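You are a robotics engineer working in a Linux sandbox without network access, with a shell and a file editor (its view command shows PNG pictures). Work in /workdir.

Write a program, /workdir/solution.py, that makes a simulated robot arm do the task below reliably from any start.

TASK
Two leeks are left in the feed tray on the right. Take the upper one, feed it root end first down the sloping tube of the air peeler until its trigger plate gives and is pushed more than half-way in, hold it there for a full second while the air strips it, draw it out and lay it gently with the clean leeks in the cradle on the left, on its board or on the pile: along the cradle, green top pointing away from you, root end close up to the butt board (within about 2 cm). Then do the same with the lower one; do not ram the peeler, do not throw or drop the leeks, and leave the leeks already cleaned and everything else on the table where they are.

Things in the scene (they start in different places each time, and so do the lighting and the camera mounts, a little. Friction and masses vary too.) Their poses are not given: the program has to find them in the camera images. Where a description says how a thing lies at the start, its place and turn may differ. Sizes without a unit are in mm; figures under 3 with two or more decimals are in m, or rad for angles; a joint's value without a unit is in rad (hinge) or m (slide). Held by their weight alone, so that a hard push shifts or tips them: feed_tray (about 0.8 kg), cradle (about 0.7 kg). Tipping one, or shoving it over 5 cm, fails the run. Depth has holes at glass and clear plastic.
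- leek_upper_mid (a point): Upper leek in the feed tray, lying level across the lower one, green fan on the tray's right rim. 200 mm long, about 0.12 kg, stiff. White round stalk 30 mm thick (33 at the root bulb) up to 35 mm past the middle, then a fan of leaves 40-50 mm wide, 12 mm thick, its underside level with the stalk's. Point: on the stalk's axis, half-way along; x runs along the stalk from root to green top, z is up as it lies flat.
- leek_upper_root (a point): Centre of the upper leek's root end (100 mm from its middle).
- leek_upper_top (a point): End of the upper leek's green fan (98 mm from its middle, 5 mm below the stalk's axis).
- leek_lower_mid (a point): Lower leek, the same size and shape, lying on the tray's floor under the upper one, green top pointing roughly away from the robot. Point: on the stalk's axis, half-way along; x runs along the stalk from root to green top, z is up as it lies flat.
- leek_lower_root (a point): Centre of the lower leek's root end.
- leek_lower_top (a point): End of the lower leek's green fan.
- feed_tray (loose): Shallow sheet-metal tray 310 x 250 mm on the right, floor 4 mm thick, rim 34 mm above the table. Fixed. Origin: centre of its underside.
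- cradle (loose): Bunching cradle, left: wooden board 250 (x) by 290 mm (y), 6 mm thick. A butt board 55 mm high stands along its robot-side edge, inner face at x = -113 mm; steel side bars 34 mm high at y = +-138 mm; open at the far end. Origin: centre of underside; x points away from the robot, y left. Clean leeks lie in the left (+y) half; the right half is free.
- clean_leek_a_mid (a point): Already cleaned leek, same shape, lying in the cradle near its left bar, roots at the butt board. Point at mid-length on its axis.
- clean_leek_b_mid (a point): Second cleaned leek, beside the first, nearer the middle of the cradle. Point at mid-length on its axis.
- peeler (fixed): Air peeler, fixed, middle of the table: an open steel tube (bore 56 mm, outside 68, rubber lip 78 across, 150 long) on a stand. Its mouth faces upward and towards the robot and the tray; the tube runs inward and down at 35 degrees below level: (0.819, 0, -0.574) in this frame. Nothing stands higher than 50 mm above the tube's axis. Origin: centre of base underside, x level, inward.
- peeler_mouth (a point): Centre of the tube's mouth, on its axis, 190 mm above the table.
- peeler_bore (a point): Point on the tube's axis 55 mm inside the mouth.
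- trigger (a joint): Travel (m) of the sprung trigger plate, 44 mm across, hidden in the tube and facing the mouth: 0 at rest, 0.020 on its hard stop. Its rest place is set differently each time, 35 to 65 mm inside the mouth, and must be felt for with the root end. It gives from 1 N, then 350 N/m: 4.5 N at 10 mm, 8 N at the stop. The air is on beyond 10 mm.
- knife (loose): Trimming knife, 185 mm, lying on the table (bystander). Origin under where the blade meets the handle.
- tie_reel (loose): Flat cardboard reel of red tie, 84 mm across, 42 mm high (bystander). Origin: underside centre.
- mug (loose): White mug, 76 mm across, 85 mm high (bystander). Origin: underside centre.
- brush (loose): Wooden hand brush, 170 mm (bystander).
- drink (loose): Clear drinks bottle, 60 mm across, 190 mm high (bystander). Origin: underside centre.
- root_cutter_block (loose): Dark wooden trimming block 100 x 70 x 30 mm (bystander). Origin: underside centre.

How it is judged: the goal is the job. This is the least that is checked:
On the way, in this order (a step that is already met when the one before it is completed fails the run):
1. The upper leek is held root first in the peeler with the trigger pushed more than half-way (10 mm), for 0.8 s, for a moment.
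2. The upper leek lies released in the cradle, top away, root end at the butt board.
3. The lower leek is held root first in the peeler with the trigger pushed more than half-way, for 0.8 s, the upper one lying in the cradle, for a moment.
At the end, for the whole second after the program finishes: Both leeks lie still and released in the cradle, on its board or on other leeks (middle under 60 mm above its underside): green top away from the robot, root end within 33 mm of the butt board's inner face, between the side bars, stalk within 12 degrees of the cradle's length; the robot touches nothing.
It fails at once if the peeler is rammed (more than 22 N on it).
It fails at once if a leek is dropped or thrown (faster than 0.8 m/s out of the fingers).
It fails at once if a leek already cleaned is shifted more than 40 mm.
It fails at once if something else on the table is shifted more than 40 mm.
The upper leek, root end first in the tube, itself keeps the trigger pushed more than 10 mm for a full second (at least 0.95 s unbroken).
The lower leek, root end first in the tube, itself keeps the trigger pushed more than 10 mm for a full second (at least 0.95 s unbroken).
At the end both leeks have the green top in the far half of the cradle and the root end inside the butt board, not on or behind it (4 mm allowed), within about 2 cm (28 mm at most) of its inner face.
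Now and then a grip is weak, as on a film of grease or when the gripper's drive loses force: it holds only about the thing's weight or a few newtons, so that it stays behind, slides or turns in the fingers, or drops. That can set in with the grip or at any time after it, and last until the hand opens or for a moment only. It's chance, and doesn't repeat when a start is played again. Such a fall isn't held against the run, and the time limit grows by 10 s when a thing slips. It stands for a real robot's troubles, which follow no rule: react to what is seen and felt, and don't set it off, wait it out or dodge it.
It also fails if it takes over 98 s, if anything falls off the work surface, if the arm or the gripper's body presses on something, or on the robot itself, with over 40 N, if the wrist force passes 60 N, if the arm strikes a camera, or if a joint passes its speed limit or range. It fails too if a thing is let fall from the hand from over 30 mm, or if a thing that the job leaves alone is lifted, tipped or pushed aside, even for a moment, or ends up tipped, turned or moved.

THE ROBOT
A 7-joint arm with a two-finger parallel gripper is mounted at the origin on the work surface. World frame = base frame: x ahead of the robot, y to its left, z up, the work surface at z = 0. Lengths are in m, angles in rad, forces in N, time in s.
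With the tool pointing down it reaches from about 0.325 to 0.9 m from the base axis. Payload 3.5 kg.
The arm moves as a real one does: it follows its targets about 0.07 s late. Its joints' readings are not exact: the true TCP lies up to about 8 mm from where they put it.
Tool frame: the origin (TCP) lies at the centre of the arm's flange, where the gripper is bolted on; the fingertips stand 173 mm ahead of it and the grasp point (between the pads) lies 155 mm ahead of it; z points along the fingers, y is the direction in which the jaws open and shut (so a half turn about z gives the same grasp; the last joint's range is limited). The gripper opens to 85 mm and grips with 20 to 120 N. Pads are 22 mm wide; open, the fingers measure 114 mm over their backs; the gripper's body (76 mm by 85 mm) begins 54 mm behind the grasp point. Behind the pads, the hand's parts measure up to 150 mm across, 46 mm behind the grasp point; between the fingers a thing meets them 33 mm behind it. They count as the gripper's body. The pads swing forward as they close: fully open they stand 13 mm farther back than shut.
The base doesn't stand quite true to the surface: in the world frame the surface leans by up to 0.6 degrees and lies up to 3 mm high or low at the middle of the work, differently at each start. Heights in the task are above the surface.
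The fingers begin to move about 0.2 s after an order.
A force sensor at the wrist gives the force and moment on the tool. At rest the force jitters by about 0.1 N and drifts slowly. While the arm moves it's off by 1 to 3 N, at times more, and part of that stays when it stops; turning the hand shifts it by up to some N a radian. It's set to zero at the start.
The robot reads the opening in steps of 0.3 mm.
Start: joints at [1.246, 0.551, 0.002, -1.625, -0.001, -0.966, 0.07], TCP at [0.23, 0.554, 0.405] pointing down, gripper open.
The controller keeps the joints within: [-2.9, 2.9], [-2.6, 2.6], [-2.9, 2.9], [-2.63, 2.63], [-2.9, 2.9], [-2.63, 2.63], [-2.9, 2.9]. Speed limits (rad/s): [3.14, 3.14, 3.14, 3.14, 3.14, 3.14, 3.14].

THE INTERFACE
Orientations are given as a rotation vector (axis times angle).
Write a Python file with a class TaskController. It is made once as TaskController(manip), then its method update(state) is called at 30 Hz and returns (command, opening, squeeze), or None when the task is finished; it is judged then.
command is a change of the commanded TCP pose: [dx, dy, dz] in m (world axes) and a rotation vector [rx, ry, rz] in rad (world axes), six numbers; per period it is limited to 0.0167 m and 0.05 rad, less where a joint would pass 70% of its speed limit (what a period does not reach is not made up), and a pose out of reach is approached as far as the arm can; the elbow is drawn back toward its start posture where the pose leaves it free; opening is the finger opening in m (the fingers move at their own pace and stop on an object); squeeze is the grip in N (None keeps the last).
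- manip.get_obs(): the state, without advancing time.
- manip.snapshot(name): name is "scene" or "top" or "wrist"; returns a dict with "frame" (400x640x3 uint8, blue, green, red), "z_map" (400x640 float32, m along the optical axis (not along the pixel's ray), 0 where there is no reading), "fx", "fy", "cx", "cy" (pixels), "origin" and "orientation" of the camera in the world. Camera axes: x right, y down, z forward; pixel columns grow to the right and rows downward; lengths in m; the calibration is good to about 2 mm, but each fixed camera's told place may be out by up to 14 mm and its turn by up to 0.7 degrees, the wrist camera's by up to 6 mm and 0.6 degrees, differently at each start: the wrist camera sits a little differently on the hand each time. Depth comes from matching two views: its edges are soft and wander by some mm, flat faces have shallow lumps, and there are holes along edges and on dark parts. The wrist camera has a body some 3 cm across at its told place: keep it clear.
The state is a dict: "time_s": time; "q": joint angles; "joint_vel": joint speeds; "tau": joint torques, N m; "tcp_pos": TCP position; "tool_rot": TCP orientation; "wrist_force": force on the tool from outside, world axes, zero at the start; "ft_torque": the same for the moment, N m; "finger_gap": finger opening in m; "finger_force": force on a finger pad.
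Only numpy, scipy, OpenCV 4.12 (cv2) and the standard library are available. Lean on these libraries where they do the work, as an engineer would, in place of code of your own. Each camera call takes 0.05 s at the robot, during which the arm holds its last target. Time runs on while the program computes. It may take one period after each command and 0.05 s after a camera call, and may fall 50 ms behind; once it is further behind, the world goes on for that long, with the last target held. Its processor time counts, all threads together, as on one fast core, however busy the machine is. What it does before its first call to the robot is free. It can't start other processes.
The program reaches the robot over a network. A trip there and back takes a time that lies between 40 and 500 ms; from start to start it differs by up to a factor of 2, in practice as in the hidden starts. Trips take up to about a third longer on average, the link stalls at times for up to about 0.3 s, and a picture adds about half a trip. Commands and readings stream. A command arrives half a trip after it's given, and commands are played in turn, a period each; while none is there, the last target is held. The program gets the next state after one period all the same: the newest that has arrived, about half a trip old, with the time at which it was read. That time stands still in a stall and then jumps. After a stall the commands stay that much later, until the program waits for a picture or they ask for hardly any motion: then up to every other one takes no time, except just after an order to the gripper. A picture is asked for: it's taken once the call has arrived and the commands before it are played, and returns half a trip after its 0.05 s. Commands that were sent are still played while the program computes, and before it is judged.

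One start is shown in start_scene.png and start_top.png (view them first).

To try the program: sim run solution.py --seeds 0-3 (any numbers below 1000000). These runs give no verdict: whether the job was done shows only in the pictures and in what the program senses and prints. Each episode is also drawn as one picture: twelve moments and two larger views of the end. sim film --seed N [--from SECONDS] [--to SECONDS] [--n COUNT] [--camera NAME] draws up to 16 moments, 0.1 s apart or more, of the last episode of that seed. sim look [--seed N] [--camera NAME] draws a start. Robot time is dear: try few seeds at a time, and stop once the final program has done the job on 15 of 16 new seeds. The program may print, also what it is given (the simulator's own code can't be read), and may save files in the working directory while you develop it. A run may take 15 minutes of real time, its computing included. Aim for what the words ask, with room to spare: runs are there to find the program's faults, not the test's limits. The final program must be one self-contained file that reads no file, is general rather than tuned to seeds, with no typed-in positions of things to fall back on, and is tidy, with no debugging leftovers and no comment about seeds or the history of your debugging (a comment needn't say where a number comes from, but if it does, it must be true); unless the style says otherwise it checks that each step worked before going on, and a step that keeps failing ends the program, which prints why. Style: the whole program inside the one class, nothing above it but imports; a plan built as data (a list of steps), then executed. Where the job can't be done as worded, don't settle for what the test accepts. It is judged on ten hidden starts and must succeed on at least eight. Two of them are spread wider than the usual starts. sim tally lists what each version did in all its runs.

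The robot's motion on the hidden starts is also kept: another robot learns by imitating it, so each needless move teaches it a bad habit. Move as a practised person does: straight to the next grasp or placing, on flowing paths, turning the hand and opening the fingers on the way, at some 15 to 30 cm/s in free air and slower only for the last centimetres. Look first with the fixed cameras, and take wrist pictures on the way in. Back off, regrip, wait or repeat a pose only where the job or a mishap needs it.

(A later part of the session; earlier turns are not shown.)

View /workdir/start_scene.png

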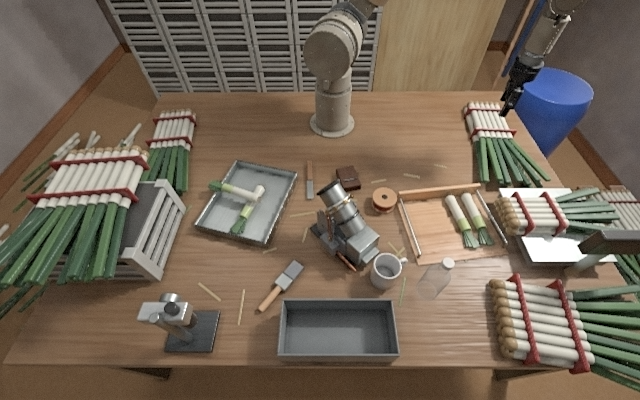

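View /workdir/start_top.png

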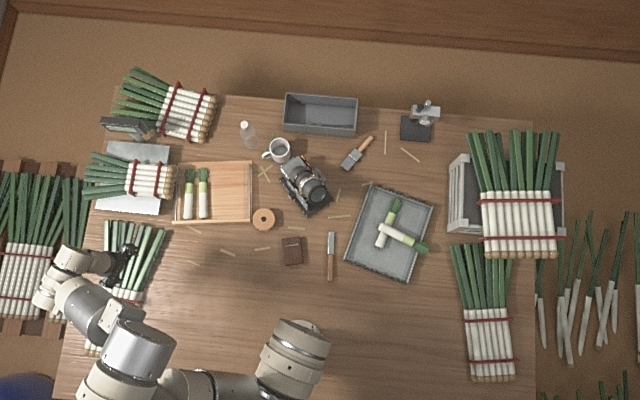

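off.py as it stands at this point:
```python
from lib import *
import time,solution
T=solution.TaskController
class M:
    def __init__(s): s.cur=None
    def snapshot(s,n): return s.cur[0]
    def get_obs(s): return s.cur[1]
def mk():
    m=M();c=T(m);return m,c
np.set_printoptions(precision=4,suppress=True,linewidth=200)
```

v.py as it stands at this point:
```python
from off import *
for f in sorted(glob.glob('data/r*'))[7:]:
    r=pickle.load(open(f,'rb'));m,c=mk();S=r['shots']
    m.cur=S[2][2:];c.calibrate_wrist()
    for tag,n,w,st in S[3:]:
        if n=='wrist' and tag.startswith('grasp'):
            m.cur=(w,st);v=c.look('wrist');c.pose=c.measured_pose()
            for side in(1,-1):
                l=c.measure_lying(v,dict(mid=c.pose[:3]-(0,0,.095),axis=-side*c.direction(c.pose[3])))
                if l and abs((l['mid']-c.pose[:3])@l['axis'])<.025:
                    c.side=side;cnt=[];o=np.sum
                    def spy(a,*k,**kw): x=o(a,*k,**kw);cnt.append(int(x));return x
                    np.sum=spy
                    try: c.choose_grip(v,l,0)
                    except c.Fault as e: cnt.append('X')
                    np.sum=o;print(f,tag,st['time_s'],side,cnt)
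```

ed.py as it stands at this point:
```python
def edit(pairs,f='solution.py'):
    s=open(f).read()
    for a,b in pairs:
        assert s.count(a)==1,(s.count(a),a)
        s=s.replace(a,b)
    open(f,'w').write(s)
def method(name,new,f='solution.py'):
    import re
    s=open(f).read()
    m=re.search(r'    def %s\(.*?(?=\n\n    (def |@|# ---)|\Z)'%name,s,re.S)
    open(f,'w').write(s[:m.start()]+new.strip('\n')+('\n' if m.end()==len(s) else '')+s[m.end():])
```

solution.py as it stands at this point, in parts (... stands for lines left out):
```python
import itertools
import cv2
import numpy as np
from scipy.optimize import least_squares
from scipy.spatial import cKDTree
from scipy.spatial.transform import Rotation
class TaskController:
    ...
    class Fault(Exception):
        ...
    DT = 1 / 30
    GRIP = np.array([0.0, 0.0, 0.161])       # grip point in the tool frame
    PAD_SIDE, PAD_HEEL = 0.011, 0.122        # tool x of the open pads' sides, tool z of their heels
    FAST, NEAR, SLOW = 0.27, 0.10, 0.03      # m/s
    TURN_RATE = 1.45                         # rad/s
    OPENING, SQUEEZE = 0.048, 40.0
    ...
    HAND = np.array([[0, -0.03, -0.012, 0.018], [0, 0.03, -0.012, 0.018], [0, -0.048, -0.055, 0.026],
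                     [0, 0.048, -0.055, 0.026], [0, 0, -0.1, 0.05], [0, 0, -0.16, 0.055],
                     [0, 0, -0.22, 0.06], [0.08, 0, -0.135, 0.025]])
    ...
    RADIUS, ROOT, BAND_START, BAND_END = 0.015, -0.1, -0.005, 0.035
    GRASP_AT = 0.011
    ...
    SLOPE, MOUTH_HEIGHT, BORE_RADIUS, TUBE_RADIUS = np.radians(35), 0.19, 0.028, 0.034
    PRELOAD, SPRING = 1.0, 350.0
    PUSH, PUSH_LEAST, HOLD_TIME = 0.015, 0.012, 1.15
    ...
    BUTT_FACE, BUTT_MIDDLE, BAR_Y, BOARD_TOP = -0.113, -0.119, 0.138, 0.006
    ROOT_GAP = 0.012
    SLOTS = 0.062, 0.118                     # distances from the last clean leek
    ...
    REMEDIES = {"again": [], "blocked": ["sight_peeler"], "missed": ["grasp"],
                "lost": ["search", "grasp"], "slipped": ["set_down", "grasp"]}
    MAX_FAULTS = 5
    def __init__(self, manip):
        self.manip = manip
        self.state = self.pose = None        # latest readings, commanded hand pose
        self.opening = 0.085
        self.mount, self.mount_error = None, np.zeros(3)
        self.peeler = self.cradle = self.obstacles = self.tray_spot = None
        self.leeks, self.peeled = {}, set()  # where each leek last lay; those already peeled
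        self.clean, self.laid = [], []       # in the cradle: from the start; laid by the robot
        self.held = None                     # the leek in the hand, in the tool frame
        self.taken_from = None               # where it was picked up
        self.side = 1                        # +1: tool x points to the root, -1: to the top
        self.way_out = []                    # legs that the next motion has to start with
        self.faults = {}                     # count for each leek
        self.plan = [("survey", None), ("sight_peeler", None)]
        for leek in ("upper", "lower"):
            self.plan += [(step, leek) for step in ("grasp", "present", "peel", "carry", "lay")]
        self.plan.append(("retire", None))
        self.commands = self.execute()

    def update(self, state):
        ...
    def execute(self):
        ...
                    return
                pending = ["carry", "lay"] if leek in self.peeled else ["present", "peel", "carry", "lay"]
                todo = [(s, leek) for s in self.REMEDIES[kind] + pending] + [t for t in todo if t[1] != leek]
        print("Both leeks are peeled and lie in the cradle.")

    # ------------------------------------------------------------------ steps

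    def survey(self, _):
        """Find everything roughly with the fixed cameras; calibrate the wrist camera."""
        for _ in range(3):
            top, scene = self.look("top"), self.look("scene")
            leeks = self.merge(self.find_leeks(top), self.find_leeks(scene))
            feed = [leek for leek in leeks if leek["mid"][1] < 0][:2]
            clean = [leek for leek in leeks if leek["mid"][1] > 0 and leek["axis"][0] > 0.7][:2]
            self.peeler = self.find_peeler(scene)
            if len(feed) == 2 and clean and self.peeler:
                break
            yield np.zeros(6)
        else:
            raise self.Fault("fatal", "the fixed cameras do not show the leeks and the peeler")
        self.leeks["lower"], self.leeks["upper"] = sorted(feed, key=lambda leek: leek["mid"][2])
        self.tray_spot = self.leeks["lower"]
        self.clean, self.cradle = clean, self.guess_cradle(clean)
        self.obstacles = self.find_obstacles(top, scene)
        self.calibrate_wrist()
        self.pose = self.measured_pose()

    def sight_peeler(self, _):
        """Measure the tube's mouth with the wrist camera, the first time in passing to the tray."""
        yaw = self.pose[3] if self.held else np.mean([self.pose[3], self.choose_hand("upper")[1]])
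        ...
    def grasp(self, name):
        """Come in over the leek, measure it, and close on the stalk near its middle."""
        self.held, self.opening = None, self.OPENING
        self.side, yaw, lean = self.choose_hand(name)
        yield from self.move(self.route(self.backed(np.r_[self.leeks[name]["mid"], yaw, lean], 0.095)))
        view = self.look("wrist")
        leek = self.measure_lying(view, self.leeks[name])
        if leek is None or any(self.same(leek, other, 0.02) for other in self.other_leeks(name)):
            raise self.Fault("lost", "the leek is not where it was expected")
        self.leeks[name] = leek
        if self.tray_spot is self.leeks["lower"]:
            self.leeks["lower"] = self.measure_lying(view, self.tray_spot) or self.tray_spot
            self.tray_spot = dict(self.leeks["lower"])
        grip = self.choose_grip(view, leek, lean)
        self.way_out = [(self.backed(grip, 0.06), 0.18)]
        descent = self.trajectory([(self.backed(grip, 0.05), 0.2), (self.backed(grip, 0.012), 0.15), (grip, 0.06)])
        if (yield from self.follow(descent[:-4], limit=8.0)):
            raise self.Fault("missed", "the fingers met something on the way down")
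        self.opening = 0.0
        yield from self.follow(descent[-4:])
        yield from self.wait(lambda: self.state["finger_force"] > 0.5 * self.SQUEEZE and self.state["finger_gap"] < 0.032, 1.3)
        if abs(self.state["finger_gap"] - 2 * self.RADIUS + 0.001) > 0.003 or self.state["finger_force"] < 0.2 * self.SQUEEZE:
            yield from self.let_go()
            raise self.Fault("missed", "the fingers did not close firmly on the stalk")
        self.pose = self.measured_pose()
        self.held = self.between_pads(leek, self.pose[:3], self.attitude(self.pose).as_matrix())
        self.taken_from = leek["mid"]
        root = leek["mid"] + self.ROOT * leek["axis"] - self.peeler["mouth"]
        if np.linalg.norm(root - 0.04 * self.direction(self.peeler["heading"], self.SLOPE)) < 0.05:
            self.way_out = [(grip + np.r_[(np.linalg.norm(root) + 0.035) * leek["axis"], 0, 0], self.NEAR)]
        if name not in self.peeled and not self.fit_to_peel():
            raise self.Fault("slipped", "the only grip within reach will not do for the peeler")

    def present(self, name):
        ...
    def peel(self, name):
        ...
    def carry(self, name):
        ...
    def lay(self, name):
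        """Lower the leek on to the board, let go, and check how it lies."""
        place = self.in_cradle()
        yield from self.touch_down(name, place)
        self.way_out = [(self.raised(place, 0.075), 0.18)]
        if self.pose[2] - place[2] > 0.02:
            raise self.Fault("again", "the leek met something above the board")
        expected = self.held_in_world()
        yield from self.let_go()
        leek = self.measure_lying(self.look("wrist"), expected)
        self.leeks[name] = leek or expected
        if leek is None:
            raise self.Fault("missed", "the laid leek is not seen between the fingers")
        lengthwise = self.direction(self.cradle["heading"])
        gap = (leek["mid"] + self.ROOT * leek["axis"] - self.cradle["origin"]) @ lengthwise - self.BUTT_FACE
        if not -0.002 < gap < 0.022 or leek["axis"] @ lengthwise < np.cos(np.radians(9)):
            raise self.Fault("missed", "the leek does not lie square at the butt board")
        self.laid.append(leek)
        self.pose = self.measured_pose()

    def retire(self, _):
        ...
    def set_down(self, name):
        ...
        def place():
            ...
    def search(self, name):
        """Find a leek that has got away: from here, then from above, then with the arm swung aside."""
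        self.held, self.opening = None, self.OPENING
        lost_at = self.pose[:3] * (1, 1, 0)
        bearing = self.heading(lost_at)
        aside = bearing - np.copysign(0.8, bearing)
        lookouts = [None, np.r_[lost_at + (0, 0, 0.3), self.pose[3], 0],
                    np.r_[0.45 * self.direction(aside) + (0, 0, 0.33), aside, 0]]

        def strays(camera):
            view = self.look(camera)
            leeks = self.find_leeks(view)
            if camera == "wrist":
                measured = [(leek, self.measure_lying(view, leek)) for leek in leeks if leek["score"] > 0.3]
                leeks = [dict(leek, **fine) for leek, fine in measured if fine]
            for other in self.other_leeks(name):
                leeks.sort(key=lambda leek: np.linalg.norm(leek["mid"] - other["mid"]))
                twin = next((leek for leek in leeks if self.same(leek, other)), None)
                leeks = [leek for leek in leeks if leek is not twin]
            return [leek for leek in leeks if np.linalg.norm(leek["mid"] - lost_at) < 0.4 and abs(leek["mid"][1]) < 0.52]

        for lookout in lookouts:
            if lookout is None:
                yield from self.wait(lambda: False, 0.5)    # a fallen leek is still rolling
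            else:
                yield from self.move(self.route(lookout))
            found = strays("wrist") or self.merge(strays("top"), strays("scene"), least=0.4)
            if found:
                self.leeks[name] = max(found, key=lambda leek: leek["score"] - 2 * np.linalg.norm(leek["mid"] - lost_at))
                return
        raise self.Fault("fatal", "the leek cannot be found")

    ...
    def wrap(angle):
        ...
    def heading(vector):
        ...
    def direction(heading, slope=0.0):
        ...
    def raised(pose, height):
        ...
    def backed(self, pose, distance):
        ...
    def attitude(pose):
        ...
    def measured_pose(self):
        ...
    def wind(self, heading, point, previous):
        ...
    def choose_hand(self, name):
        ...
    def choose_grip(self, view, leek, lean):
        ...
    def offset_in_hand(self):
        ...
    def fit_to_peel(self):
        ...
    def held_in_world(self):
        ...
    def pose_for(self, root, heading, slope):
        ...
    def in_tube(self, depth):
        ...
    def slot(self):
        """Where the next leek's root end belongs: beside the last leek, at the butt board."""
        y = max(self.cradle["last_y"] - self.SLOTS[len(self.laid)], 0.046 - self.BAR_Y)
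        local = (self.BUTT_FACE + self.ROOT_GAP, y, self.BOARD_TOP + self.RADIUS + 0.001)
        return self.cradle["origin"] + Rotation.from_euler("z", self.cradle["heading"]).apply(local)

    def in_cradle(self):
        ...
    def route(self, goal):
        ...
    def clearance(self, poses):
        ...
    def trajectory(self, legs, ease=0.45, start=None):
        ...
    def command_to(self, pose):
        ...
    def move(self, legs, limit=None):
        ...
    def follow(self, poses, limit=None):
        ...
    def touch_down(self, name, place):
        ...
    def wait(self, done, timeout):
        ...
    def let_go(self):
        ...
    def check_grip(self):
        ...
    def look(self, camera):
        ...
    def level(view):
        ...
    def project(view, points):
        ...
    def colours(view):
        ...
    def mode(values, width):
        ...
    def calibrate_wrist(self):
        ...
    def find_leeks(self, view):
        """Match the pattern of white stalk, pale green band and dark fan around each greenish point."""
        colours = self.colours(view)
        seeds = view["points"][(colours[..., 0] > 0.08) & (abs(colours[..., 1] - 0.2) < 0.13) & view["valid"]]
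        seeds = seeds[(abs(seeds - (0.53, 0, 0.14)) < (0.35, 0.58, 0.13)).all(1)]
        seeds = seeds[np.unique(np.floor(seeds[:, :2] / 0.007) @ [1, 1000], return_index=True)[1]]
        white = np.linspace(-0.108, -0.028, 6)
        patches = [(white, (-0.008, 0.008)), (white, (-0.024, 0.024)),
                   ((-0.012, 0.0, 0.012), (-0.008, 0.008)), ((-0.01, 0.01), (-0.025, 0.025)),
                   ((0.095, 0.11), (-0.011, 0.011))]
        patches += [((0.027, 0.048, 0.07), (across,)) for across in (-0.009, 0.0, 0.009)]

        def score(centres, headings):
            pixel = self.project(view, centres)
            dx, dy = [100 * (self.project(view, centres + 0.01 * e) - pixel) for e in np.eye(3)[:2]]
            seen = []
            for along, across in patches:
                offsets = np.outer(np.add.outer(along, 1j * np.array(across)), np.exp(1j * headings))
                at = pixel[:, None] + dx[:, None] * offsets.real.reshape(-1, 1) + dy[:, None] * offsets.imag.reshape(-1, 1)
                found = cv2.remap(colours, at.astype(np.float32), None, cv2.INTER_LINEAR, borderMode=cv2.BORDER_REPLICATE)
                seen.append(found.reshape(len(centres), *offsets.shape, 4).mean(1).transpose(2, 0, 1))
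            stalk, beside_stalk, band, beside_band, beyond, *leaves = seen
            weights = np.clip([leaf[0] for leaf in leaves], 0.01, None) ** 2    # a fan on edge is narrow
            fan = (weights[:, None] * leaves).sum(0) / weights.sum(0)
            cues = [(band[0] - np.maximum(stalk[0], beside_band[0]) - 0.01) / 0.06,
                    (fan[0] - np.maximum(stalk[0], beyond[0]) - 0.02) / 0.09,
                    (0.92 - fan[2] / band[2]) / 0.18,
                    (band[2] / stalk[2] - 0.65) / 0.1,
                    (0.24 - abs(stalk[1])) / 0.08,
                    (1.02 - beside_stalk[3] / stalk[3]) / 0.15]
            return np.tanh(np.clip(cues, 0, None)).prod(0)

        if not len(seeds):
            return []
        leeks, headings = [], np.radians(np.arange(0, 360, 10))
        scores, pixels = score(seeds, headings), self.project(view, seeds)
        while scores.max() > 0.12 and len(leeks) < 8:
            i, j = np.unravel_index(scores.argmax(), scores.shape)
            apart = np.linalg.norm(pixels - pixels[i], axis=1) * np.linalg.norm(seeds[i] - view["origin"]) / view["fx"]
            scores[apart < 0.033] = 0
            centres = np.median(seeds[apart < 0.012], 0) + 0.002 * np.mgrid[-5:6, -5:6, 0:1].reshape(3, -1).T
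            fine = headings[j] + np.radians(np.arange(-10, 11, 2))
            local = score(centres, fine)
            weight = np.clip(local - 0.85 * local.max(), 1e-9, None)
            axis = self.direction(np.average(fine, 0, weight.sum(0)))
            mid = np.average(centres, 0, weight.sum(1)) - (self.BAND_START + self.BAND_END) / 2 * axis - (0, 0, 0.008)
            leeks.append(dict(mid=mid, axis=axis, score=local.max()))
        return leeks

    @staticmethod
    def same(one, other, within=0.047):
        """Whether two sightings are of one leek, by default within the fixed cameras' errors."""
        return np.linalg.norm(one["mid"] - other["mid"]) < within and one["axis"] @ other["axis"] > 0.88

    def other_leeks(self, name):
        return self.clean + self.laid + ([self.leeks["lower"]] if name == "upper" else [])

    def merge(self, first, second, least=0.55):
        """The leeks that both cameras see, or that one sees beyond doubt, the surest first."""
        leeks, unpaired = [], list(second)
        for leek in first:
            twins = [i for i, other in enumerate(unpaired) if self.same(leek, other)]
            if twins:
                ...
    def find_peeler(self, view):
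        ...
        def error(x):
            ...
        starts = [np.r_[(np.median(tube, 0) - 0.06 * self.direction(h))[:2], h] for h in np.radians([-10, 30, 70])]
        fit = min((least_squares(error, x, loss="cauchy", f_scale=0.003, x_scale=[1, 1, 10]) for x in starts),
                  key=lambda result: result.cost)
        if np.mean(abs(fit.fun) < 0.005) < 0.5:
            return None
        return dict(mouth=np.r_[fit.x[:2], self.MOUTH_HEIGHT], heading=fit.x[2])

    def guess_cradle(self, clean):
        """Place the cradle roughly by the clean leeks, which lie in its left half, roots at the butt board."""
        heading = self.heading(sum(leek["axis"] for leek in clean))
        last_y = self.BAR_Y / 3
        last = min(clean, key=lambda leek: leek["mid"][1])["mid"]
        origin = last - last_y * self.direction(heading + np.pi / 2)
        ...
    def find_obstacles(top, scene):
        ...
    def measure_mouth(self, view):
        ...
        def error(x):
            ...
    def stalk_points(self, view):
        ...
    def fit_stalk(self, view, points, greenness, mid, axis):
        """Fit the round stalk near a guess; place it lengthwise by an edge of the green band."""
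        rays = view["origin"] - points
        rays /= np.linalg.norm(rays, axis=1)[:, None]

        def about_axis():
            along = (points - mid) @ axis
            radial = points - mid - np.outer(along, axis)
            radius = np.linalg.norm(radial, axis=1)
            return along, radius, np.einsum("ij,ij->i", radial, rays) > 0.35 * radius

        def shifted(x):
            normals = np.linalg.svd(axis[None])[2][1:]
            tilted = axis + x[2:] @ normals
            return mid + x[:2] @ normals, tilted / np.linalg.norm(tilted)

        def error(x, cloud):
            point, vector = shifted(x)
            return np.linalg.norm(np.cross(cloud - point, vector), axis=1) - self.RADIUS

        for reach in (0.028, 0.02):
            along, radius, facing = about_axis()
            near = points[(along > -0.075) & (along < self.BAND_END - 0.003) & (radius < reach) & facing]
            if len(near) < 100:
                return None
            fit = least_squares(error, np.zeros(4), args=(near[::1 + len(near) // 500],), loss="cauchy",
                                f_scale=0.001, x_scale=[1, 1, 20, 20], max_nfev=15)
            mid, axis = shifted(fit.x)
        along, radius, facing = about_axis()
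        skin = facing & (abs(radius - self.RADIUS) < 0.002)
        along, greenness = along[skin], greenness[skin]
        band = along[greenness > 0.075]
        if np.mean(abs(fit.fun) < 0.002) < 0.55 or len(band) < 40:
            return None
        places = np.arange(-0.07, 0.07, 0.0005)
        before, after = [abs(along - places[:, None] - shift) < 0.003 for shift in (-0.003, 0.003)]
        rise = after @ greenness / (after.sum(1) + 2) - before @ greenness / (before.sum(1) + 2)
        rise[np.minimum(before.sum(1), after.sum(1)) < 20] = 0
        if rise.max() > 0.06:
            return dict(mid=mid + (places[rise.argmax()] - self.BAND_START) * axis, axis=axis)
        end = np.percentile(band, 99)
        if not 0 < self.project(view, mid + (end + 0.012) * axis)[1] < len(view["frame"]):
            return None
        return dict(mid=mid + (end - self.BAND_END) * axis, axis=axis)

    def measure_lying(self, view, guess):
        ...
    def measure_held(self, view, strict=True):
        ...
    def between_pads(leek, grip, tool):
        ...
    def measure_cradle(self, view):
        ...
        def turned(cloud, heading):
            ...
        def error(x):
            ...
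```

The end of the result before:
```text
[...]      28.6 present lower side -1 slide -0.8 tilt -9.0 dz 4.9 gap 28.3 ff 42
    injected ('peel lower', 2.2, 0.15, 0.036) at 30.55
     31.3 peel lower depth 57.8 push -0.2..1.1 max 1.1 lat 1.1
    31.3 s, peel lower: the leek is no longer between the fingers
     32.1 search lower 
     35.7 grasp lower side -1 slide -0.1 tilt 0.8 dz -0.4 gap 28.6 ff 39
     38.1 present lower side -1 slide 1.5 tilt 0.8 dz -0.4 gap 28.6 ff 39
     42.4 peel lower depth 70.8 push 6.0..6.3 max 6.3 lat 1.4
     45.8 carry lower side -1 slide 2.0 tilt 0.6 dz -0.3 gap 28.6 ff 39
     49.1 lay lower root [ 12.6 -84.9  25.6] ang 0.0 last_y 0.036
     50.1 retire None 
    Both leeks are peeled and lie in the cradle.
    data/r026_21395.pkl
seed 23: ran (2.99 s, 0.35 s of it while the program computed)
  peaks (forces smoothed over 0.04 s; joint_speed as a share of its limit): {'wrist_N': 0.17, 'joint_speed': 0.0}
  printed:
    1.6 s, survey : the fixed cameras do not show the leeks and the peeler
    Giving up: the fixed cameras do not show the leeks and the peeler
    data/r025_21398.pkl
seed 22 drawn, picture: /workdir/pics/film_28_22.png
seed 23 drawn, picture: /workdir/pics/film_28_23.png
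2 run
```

```bash
cd /workdir; cat > v.py <<'E'
from off import *
r=pickle.load(open(glob.glob('data/r025*')[0],'rb'));m,c=mk();ims=[]
for tag,n,w,st in r['shots'][:2]:
    m.cur=(w,st);v=c.look(n);print(n,c.find_peeler(v))
    for l in c.find_leeks(v): print(l)
    ims.append(cv2.resize(w['frame'][80:330,130:530],None,fx=2.4,fy=2.4,interpolation=cv2.INTER_CUBIC));ims.append(cv2.resize(ortho(w,zmax=.28)[1],(960,600)))
cv2.imwrite('a.png',np.vstack([np.hstack(ims[:2]),np.hstack(ims[2:])]))
E
python3 v.py; python3 - <<'E'
import sys;sys.path.insert(0,'/workdir')
from off import *
r=pickle.load(open(glob.glob('data/r026*')[0],'rb'))
ims=[s[2]['frame'] for s in r['shots'] if 28<s[3]['time_s']<39 and s[1]=='wrist']
cv2.imwrite('s1.png',np.vstack([np.hstack(ims[:2]),np.hstack(ims[2:4])]))
E
sim film --seed 22 --from 30.5 --to 38 --n 12
```

View /workdir/a.png

View /workdir/s1.png

```text
top {'mouth': array([ 0.4598, -0.0315,  0.19  ]), 'heading': np.float64(0.7930779068741252)}
{'mid': array([ 0.4559, -0.3424,  0.0464]), 'axis': array([-0.1559, -0.9878, -0.    ]), 'score': np.float32(0.80409884)}
{'mid': array([ 0.5006, -0.286 ,  0.0272]), 'axis': array([ 0.9776, -0.2106, -0.    ]), 'score': np.float32(0.7588637)}
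{'mid': array([0.5896, 0.376 , 0.0193]), 'axis': array([ 0.9968,  0.0797, -0.    ]), 'score': np.float32(0.38768378)}
{'mid': array([0.5827, 0.4244, 0.0235]), 'axis': array([ 0.9893,  0.1457, -0.    ]), 'score': np.float32(0.32746103)}
scene {'mouth': array([ 0.4457, -0.0109,  0.19  ]), 'heading': np.float64(0.6648819862965726)}
{'mid': array([ 0.4568, -0.321 ,  0.0534]), 'axis': array([-0.0591, -0.9983, -0.    ]), 'score': np.float32(0.6702265)}
{'mid': array([ 0.4973, -0.2667,  0.0211]), 'axis': array([ 0.9676, -0.2527, -0.    ]), 'score': np.float32(0.60118383)}
{'mid': array([ 0.7651, -0.5398,  0.1884]), 'axis': array([ 0.5012, -0.8653, -0.    ]), 'score': np.float32(0.46325424)}
{'mid': array([0.5604, 0.44  , 0.0217]), 'axis': array([ 0.993 ,  0.1183, -0.    ]), 'score': np.float32(0.21543401)}
picture: /workdir/pics/part_2_22.png
```

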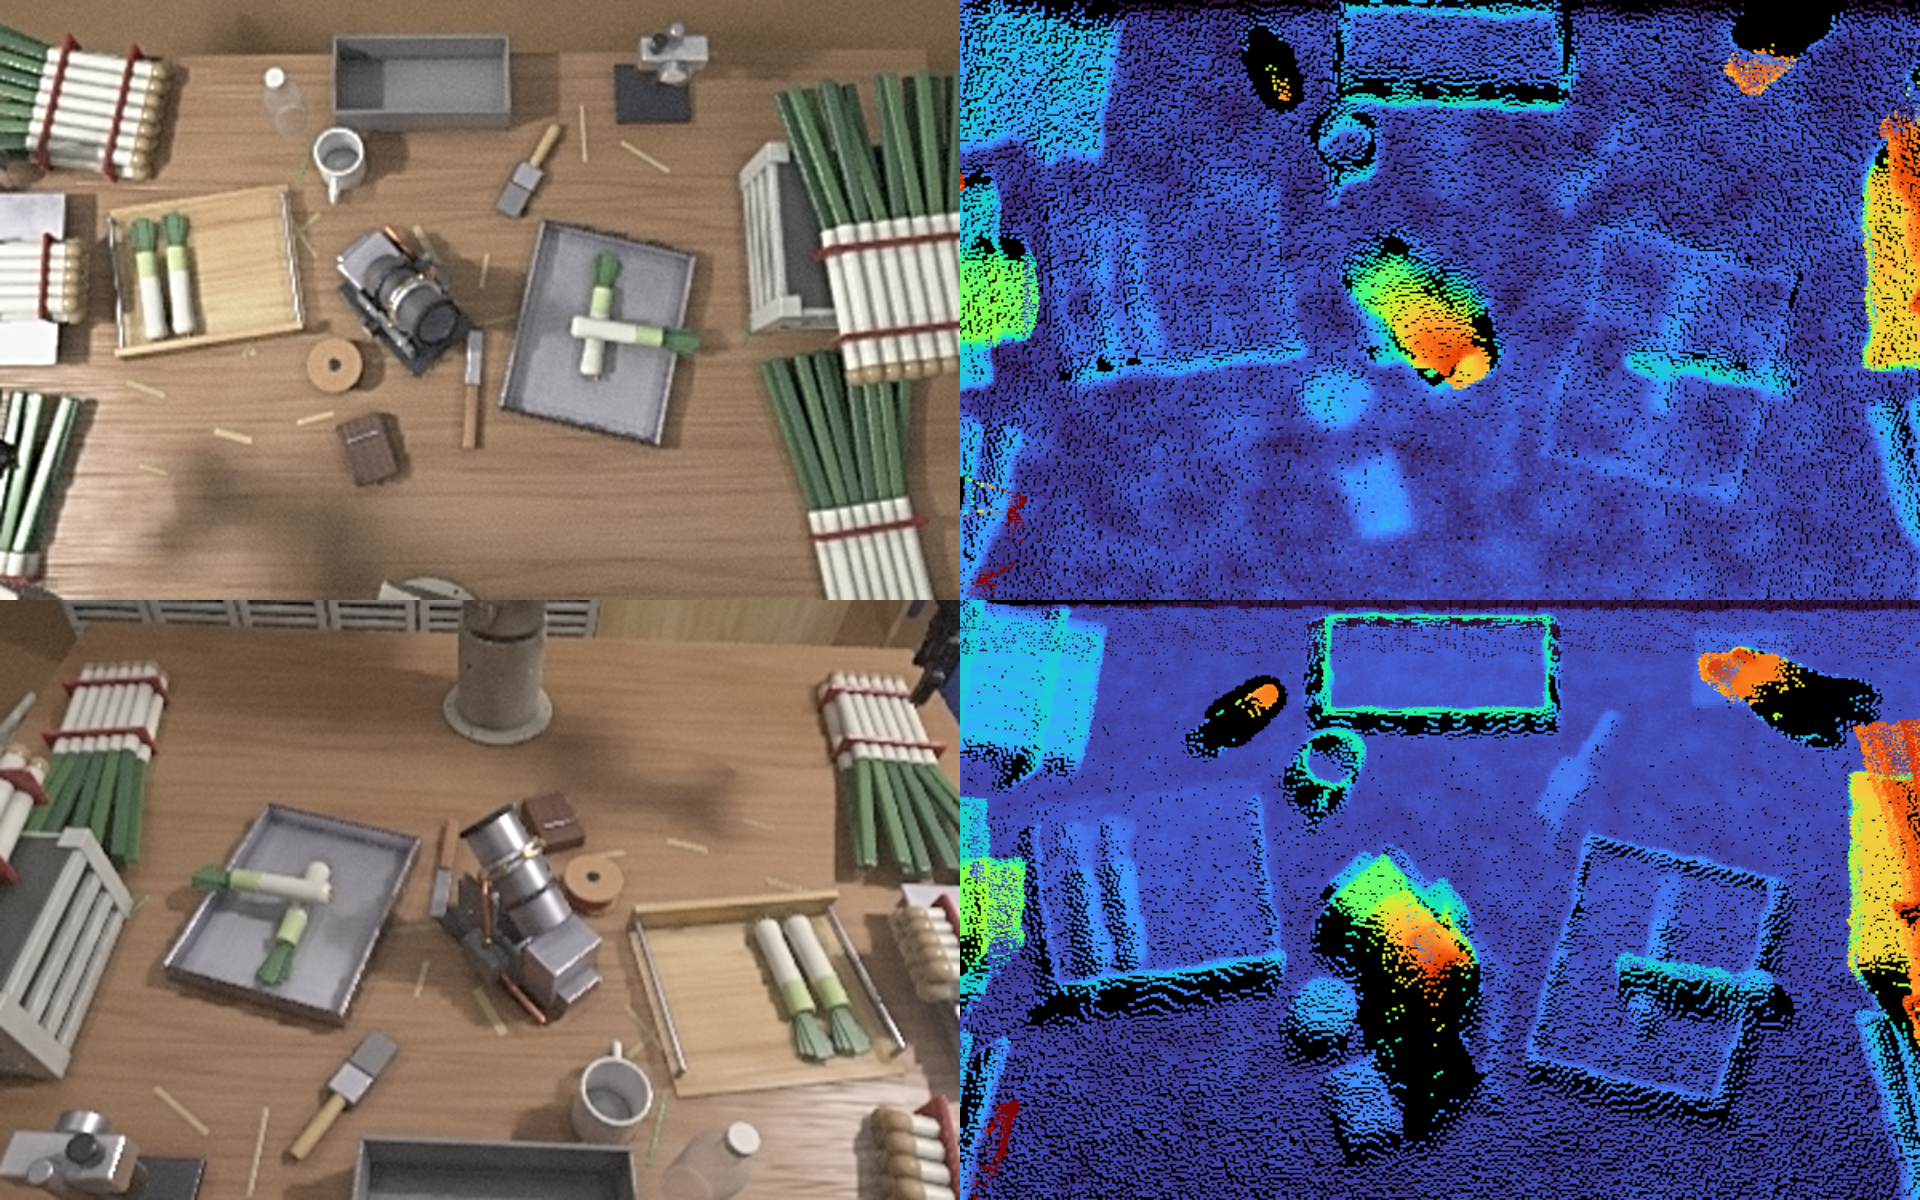

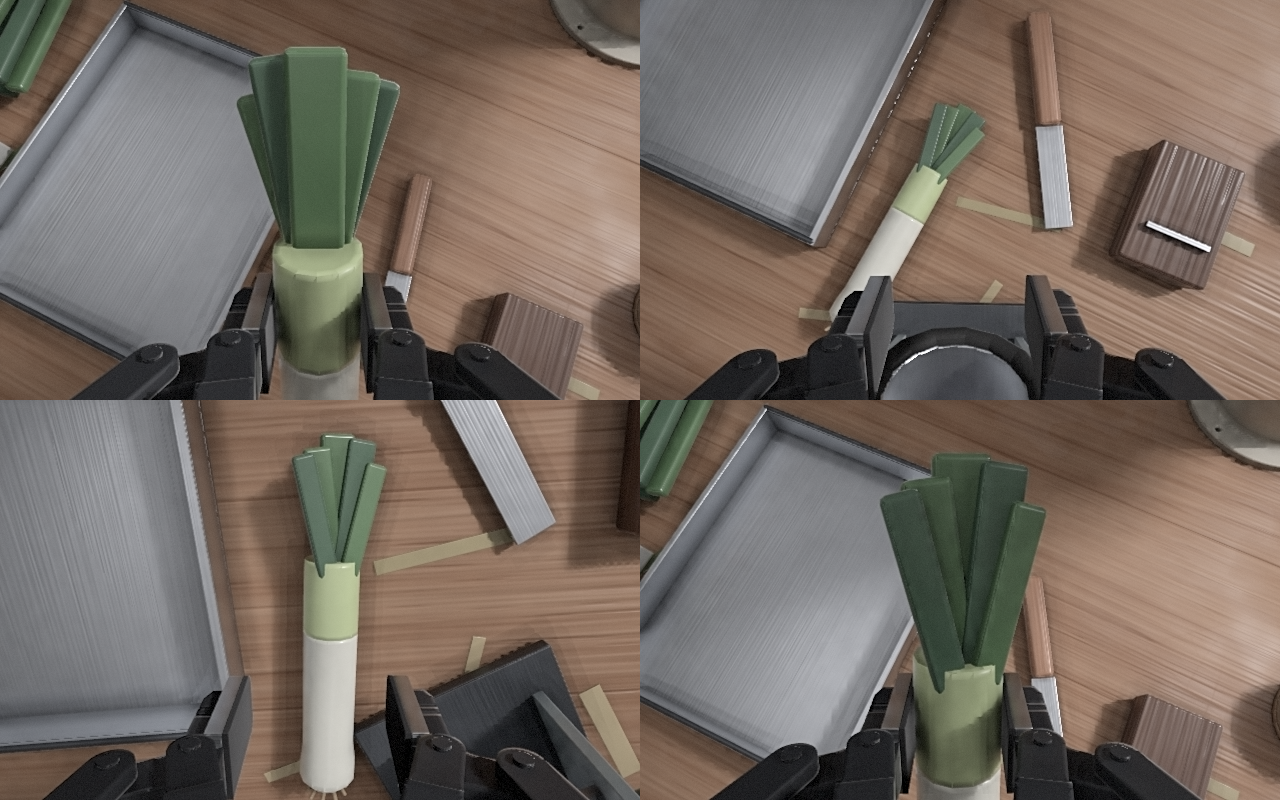

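```bash
cd /workdir; python3 - <<'E'
from ed import *
method('survey','''
    def survey(self, _):
        """Find everything roughly with the fixed cameras; calibrate the wrist camera."""
        for _ in range(3):
            top, scene = self.look("top"), self.look("scene")
            leeks = self.merge(self.find_leeks(top), self.find_leeks(scene))
            feed = [leek for leek in leeks if leek["mid"][1] < 0 and leek["mid"][2] < 0.08][:2]
            self.peeler, self.cradle = self.find_peeler(scene), self.find_cradle(scene)
            if len(feed) == 2 and self.peeler and self.cradle:
                break
            yield np.zeros(6)
        else:
            raise self.Fault("fatal", "the fixed cameras do not show two leeks, the peeler and the cradle")
        self.leeks["lower"], self.leeks["upper"] = sorted(feed, key=lambda leek: leek["mid"][2])
        self.obstacles = self.find_obstacles(top, scene)
        self.calibrate_wrist()
        self.pose = self.measured_pose()
''')
method('guess_cradle','''
    def find_cradle(self, view):
        """Match the butt board, the side bars and the free half of the board to a height map."""
        cell = 0.004
        points = view["points"][view["valid"]]
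        points = points[(abs(points - np.float32((0.52, 0.33, 0.02))) < np.float32((0.34, 0.32, 0.06))).all(1)]
        layers = np.zeros((240, 240, 3), np.float32)
        rows, columns = (points[:, :2] / cell).astype(int).T
        for k, (low, high) in enumerate(((0.042, 0.062), (0.02, 0.04), (-0.005, 0.014))):
            inside = (points[:, 2] > low) & (points[:, 2] < high)
            layers[rows[inside], columns[inside], k] = 1
        seeds = (np.argwhere(layers[::2, ::2, 0]) * 2) @ [1, 1j]
        if not len(seeds):
            return None
        layers = cv2.GaussianBlur(cv2.dilate(layers, np.ones((3, 3))), (5, 5), 0)
        headings = np.radians(np.arange(-40, 41, 2))

        def covered(layer, xs, ys):
            offsets = np.outer(np.add.outer(np.subtract(xs, self.BUTT_FACE), 1j * np.array(ys)), np.exp(1j * headings))
            at = (seeds[:, None] + offsets.ravel() / cell).astype(np.complex64)
            found = cv2.remap(layers[..., layer], at.imag.copy(), at.real.copy(), cv2.INTER_NEAREST)
            return found.reshape(len(seeds), *offsets.shape).mean(1)

        scores = (covered(0, [self.BUTT_FACE], np.linspace(-0.14, 0.14, 15))
                  * (0.3 + covered(1, np.linspace(-0.08, 0.09, 6), (-self.BAR_Y, self.BAR_Y)))
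                  * covered(2, (-0.085, -0.02, 0.05), (-0.11, -0.07, -0.03)))
        i, j = np.unravel_index(scores.argmax(), scores.shape)
        if scores[i, j] < 0.35:
            return None
        origin = cell * np.array([seeds[i].real, seeds[i].imag, 0]) - self.BUTT_FACE * self.direction(headings[j])
        return dict(origin=origin, heading=headings[j], last_y=self.BAR_Y / 4, measured=False, sc=scores[i, j])
''')
method('other_leeks','''
    def other_leeks(self, name):
        """The robot's other leek, wherever it lies."""
        return [leek for other, leek in self.leeks.items() if other != name]

    def in_cradle_frame(self, leek):
        turn = Rotation.from_euler("z", self.cradle["heading"]).as_matrix()
        return dict(mid=(leek["mid"] - self.cradle["origin"]) @ turn, axis=leek["axis"] @ turn)

    def is_clean(self, leek):
        """Whether a leek lies where those cleaned earlier do, and so is to be left alone."""
        local = self.in_cradle_frame(leek)
        x, y, z = local["mid"]
        return abs(x) < 0.05 and self.cradle["last_y"] - 0.03 < y < 0.17 and z < 0.04 and local["axis"][0] > 0.93
''')
edit([
('''        self.clean, self.laid = [], []       # in the cradle: from the start; laid by the robot
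''','''        self.laid = 0
'''),
('self.SLOTS[len(self.laid)]','self.SLOTS[self.laid]'),
('self.laid.append(leek)','self.laid += 1'),
('''        lengthwise = self.direction(self.cradle["heading"])
        gap = (leek["mid"] + self.ROOT * leek["axis"] - self.cradle["origin"]) @ lengthwise - self.BUTT_FACE
        if not -0.002 < gap < 0.022 or leek["axis"] @ lengthwise < np.cos(np.radians(9)):
''','''        local = self.in_cradle_frame(leek)
        gap = local["mid"][0] + self.ROOT * local["axis"][0] - self.BUTT_FACE
        if not -0.002 < gap < 0.022 or local["axis"][0] < np.cos(np.radians(9)):
'''),
('''        if self.tray_spot is self.leeks["lower"]:
            self.leeks["lower"] = self.measure_lying(view, self.tray_spot) or self.tray_spot
            self.tray_spot = dict(self.leeks["lower"])
''','''        if self.tray_spot is None:
            self.leeks["lower"] = self.tray_spot = self.measure_lying(view, self.leeks["lower"]) or self.leeks["lower"]
'''),
('''        if leek is None or any(self.same(leek, other, 0.02) for other in self.other_leeks(name)):
''','''        if leek is None or self.is_clean(leek) or self.same(leek, self.other_leek(name), 0.02):
'''),
('''    def other_leeks(self, name):
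        """The robot's other leek, wherever it lies."""
        return [leek for other, leek in self.leeks.items() if other != name]
''','''    def other_leek(self, name):
        return self.leeks["lower" if name == "upper" else "upper"]
'''),
('''            for other in self.other_leeks(name):
                leeks.sort(key=lambda leek: np.linalg.norm(leek["mid"] - other["mid"]))
                twin = next((leek for leek in leeks if self.same(leek, other)), None)
                leeks = [leek for leek in leeks if leek is not twin]
            return [leek for leek in leeks if np.linalg.norm(leek["mid"] - lost_at) < 0.4 and abs(leek["mid"][1]) < 0.52]
''','''            twin = min((leek for leek in leeks if self.same(leek, other)), default=None,
                       key=lambda leek: np.linalg.norm(leek["mid"] - other["mid"]))
            return [leek for leek in leeks if leek is not twin and not self.is_clean(leek)
                    and np.linalg.norm(leek["mid"] - lost_at) < 0.4 and abs(leek["mid"][1]) < 0.52]
'''),
('lost_at = self.pose[:3] * (1, 1, 0)','lost_at, other = self.pose[:3] * (1, 1, 0), self.other_leek(name)'),
('for leek in leeks if leek["score"] > 0.3]','for leek in leeks]'),
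('''        if not 0 < self.project(view, mid + (end + 0.012) * axis)[1] < len(view["frame"]):
            return None
''','''        in_view = 0 < self.project(view, mid + (end + 0.012) * axis)[1] < len(view["frame"])
        if not in_view or np.sum(along > end + 0.004) > 20:
            return None
'''),
('''        patches = [(white, (-0.008, 0.008)), (white, (-0.024, 0.024)),
                   ((-0.012, 0.0, 0.012), (-0.008, 0.008)), ((-0.01, 0.01), (-0.025, 0.025)),
                   ((0.095, 0.11), (-0.011, 0.011))]
''','''        patches = [(white, (-0.008, 0.008)), (white, (-0.024, 0.024)), ((-0.012, 0.0, 0.012), (-0.008, 0.008)),
                   ((-0.01, 0.01), (-0.025,)), ((-0.01, 0.01), (0.025,)), ((0.095, 0.11), (-0.011, 0.011))]
'''),
('stalk, beside_stalk, band, beside_band, beyond, *leaves = seen','stalk, beside_stalk, band, right, left, beyond, *leaves = seen\n            beside_band = 0.75 * np.minimum(right, left) + 0.25 * np.maximum(right, left)'),
])
E
cat > v.py <<'E'
from off import *
for f in sorted(glob.glob('data/[gr]*')):
    r=pickle.load(open(f,'rb'));m,c=mk()
    if 'shots' in r: d={n:w for t,n,w,st in r['shots'][:2]};d['state']=r['shots'][0][3]
    else: d=r
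    V={}
    for n in('top','scene'): m.cur=(d[n],d['state']);V[n]=c.look(n)
    t=time.time();c.cradle=c.find_cradle(V['scene']);t=time.time()-t;co=dict(c.cradle)
    L=c.merge(c.find_leeks(V['top']),c.find_leeks(V['scene']),0.1)
    out=[f[5:9],'%.3f'%t,co['origin'][:2],'%.0f sc %.2f'%(np.degrees(co['heading']),co['sc']),'feed',[round(float(l['score']),2) for l in L if l['mid'][1]<0 and l['mid'][2]<.08],'clean',[(round(float(l['score']),2),int(1e3*c.in_cradle_frame(l)['mid'][1])) for l in L if c.is_clean(l)]]
    if 'shots' in r and len(r['shots'])>7:
        m.cur=r['shots'][2][2:];c.calibrate_wrist();m.cur=[s for s in r['shots'] if s[0].startswith('carry')][0][2:];c.measure_cradle(c.look('wrist'))
        out+=[((c.cradle['origin']-co['origin'])*1e3).round(),round(np.degrees(c.cradle['heading']-co['heading']),1)]
    print(*out)
E
OMP_NUM_THREADS=1 python3 v.py
```

```text
g0_8 0.019 [0.5289 0.3481] -2 sc 1.19 feed [1.51, 1.38, 0.51, 0.26, 0.18] clean [(1.26, 68), (0.65, 29), (0.6, 110)]
g1_8 0.015 [0.5129 0.3319] 2 sc 1.22 feed [1.47, 1.47, 0.39] clean [(1.16, 40), (1.0, 95)]
g2_1 0.016 [0.4404 0.3798] 6 sc 1.13 feed [1.56, 1.4, 0.38, 0.25] clean [(1.34, 83), (1.16, 26)]
g3_1 0.013 [0.4804 0.3002] -6 sc 1.09 feed [1.64, 1.45, 0.57, 0.52] clean [(1.23, 22), (1.23, 79)]
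g4_1 0.015 [0.4724 0.3878] 6 sc 1.19 feed [1.59, 1.52] clean [(1.43, 87), (1.21, 31)]
g5_1 0.013 [0.4564 0.3242] -6 sc 1.08 feed [1.55, 1.53, 0.35] clean [(1.19, 40), (1.11, 93)]
g6_1 0.015 [0.5433 0.3804] -10 sc 1.11 feed [1.48, 1.42, 0.63] clean [(1.25, 84), (1.2, 29)]
g7_1 0.014 [0.5527 0.2881] -4 sc 1.08 feed [1.54, 1.37, 0.5, 0.31] clean [(1.34, 83), (1.31, 28)]
g8_1 0.014 [0.393 0.36 ] 0 sc 1.16 feed [1.54, 1.51, 0.35] clean [(0.98, 30), (0.93, 87)]
g9_1 0.015 [0.4329 0.3639] 2 sc 1.10 feed [1.52, 1.48, 0.53] clean [(1.35, 91), (1.29, 37)]
r012 0.014 [0.5289 0.3481] -2 sc 1.17 feed [1.51, 1.38, 0.26, 0.18, 0.16] clean [(1.27, 68), (0.64, 26), (0.6, 110)] [ 6. -9.  1.] 0.0
r013 0.016 [0.4409 0.3799] 2 sc 0.92 feed [1.56, 1.4, 0.26] clean [(1.33, 85), (1.2, 28)] [ 15. -19.   6.] 5.2
r014 0.017 [0.3687 0.3601] -4 sc 1.01 feed [1.52, 1.36, 0.25] clean [(1.38, 89), (1.34, 36)] [  5. -12.  -0.] 1.7
r015 0.014 [0.4969 0.3561] -2 sc 1.12 feed [1.41, 1.18, 0.26] clean [(1.21, 41), (1.14, 95)] [14. -9.  5.] -0.6
r016 0.015 [0.4884 0.3322] -6 sc 1.09 feed [1.5, 1.35, 0.37, 0.28, 0.17, 0.14] clean [(1.25, 31), (1.21, 85)] [ -4. -21.   5.] 1.5
r017 0.019 [0.4879 0.3523] -8 sc 1.12 feed [1.56, 1.51, 0.62, 0.18] clean [(1.13, 92), (1.02, 41)] [15.  8. -2.] -0.7
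r018 0.014 [0.5105 0.3845] -12 sc 1.17 feed [1.53, 1.45, 0.31, 0.22, 0.2, 0.15] clean [(1.0, 92), (0.98, 37)] [ 13. -16.   0.] 0.7
r019 0.013 [0.5204 0.3238] 6 sc 1.14 feed [1.43, 1.37, 0.47, 0.32] clean [(1.15, 17), (1.11, 68)] [  5. -20.   3.] 2.3
r020 0.016 [0.3844 0.3638] 6 sc 1.16 feed [1.52, 1.39, 0.36, 0.21] clean [(1.22, 37), (1.19, 88)] [13. -9.  4.] 0.5
r021 0.013 [0.4633 0.3484] -10 sc 1.15 feed [1.56, 1.36, 0.3, 0.3, 0.26] clean [(1.14, 97), (1.02, 43)] [ 5. -5.  9.] -1.4
r022 0.015 [0.4569 0.3319] 2 sc 1.12 feed [1.54, 1.48, 0.61, 0.36] clean [(1.2, 97), (1.2, 45)] [14. -9.  4.] 1.1
r023 0.013 [0.3673 0.3164] -10 sc 1.11 feed [1.37, 1.28, 0.2] clean [(1.25, 80), (1.22, 25)] [ 5. -6. -1.] -0.9
r024 0.015 [0.4569 0.3319] 2 sc 1.12 feed [1.54, 1.48, 0.61, 0.36] clean [(1.2, 97), (1.2, 45)] [10. -6.  4.] 0.8
r025 0.013 [0.5673 0.3556] 10 sc 1.17 feed [1.47, 1.36, 0.32] clean [(0.76, 23), (0.76, 74)]
r026 0.014 [0.4073 0.3476] 10 sc 1.05 feed [1.32, 1.21, 0.37, 0.19, 0.19] clean [(0.69, 25), (0.68, 78)] [ 20. -12.  -0.] -1.2
```

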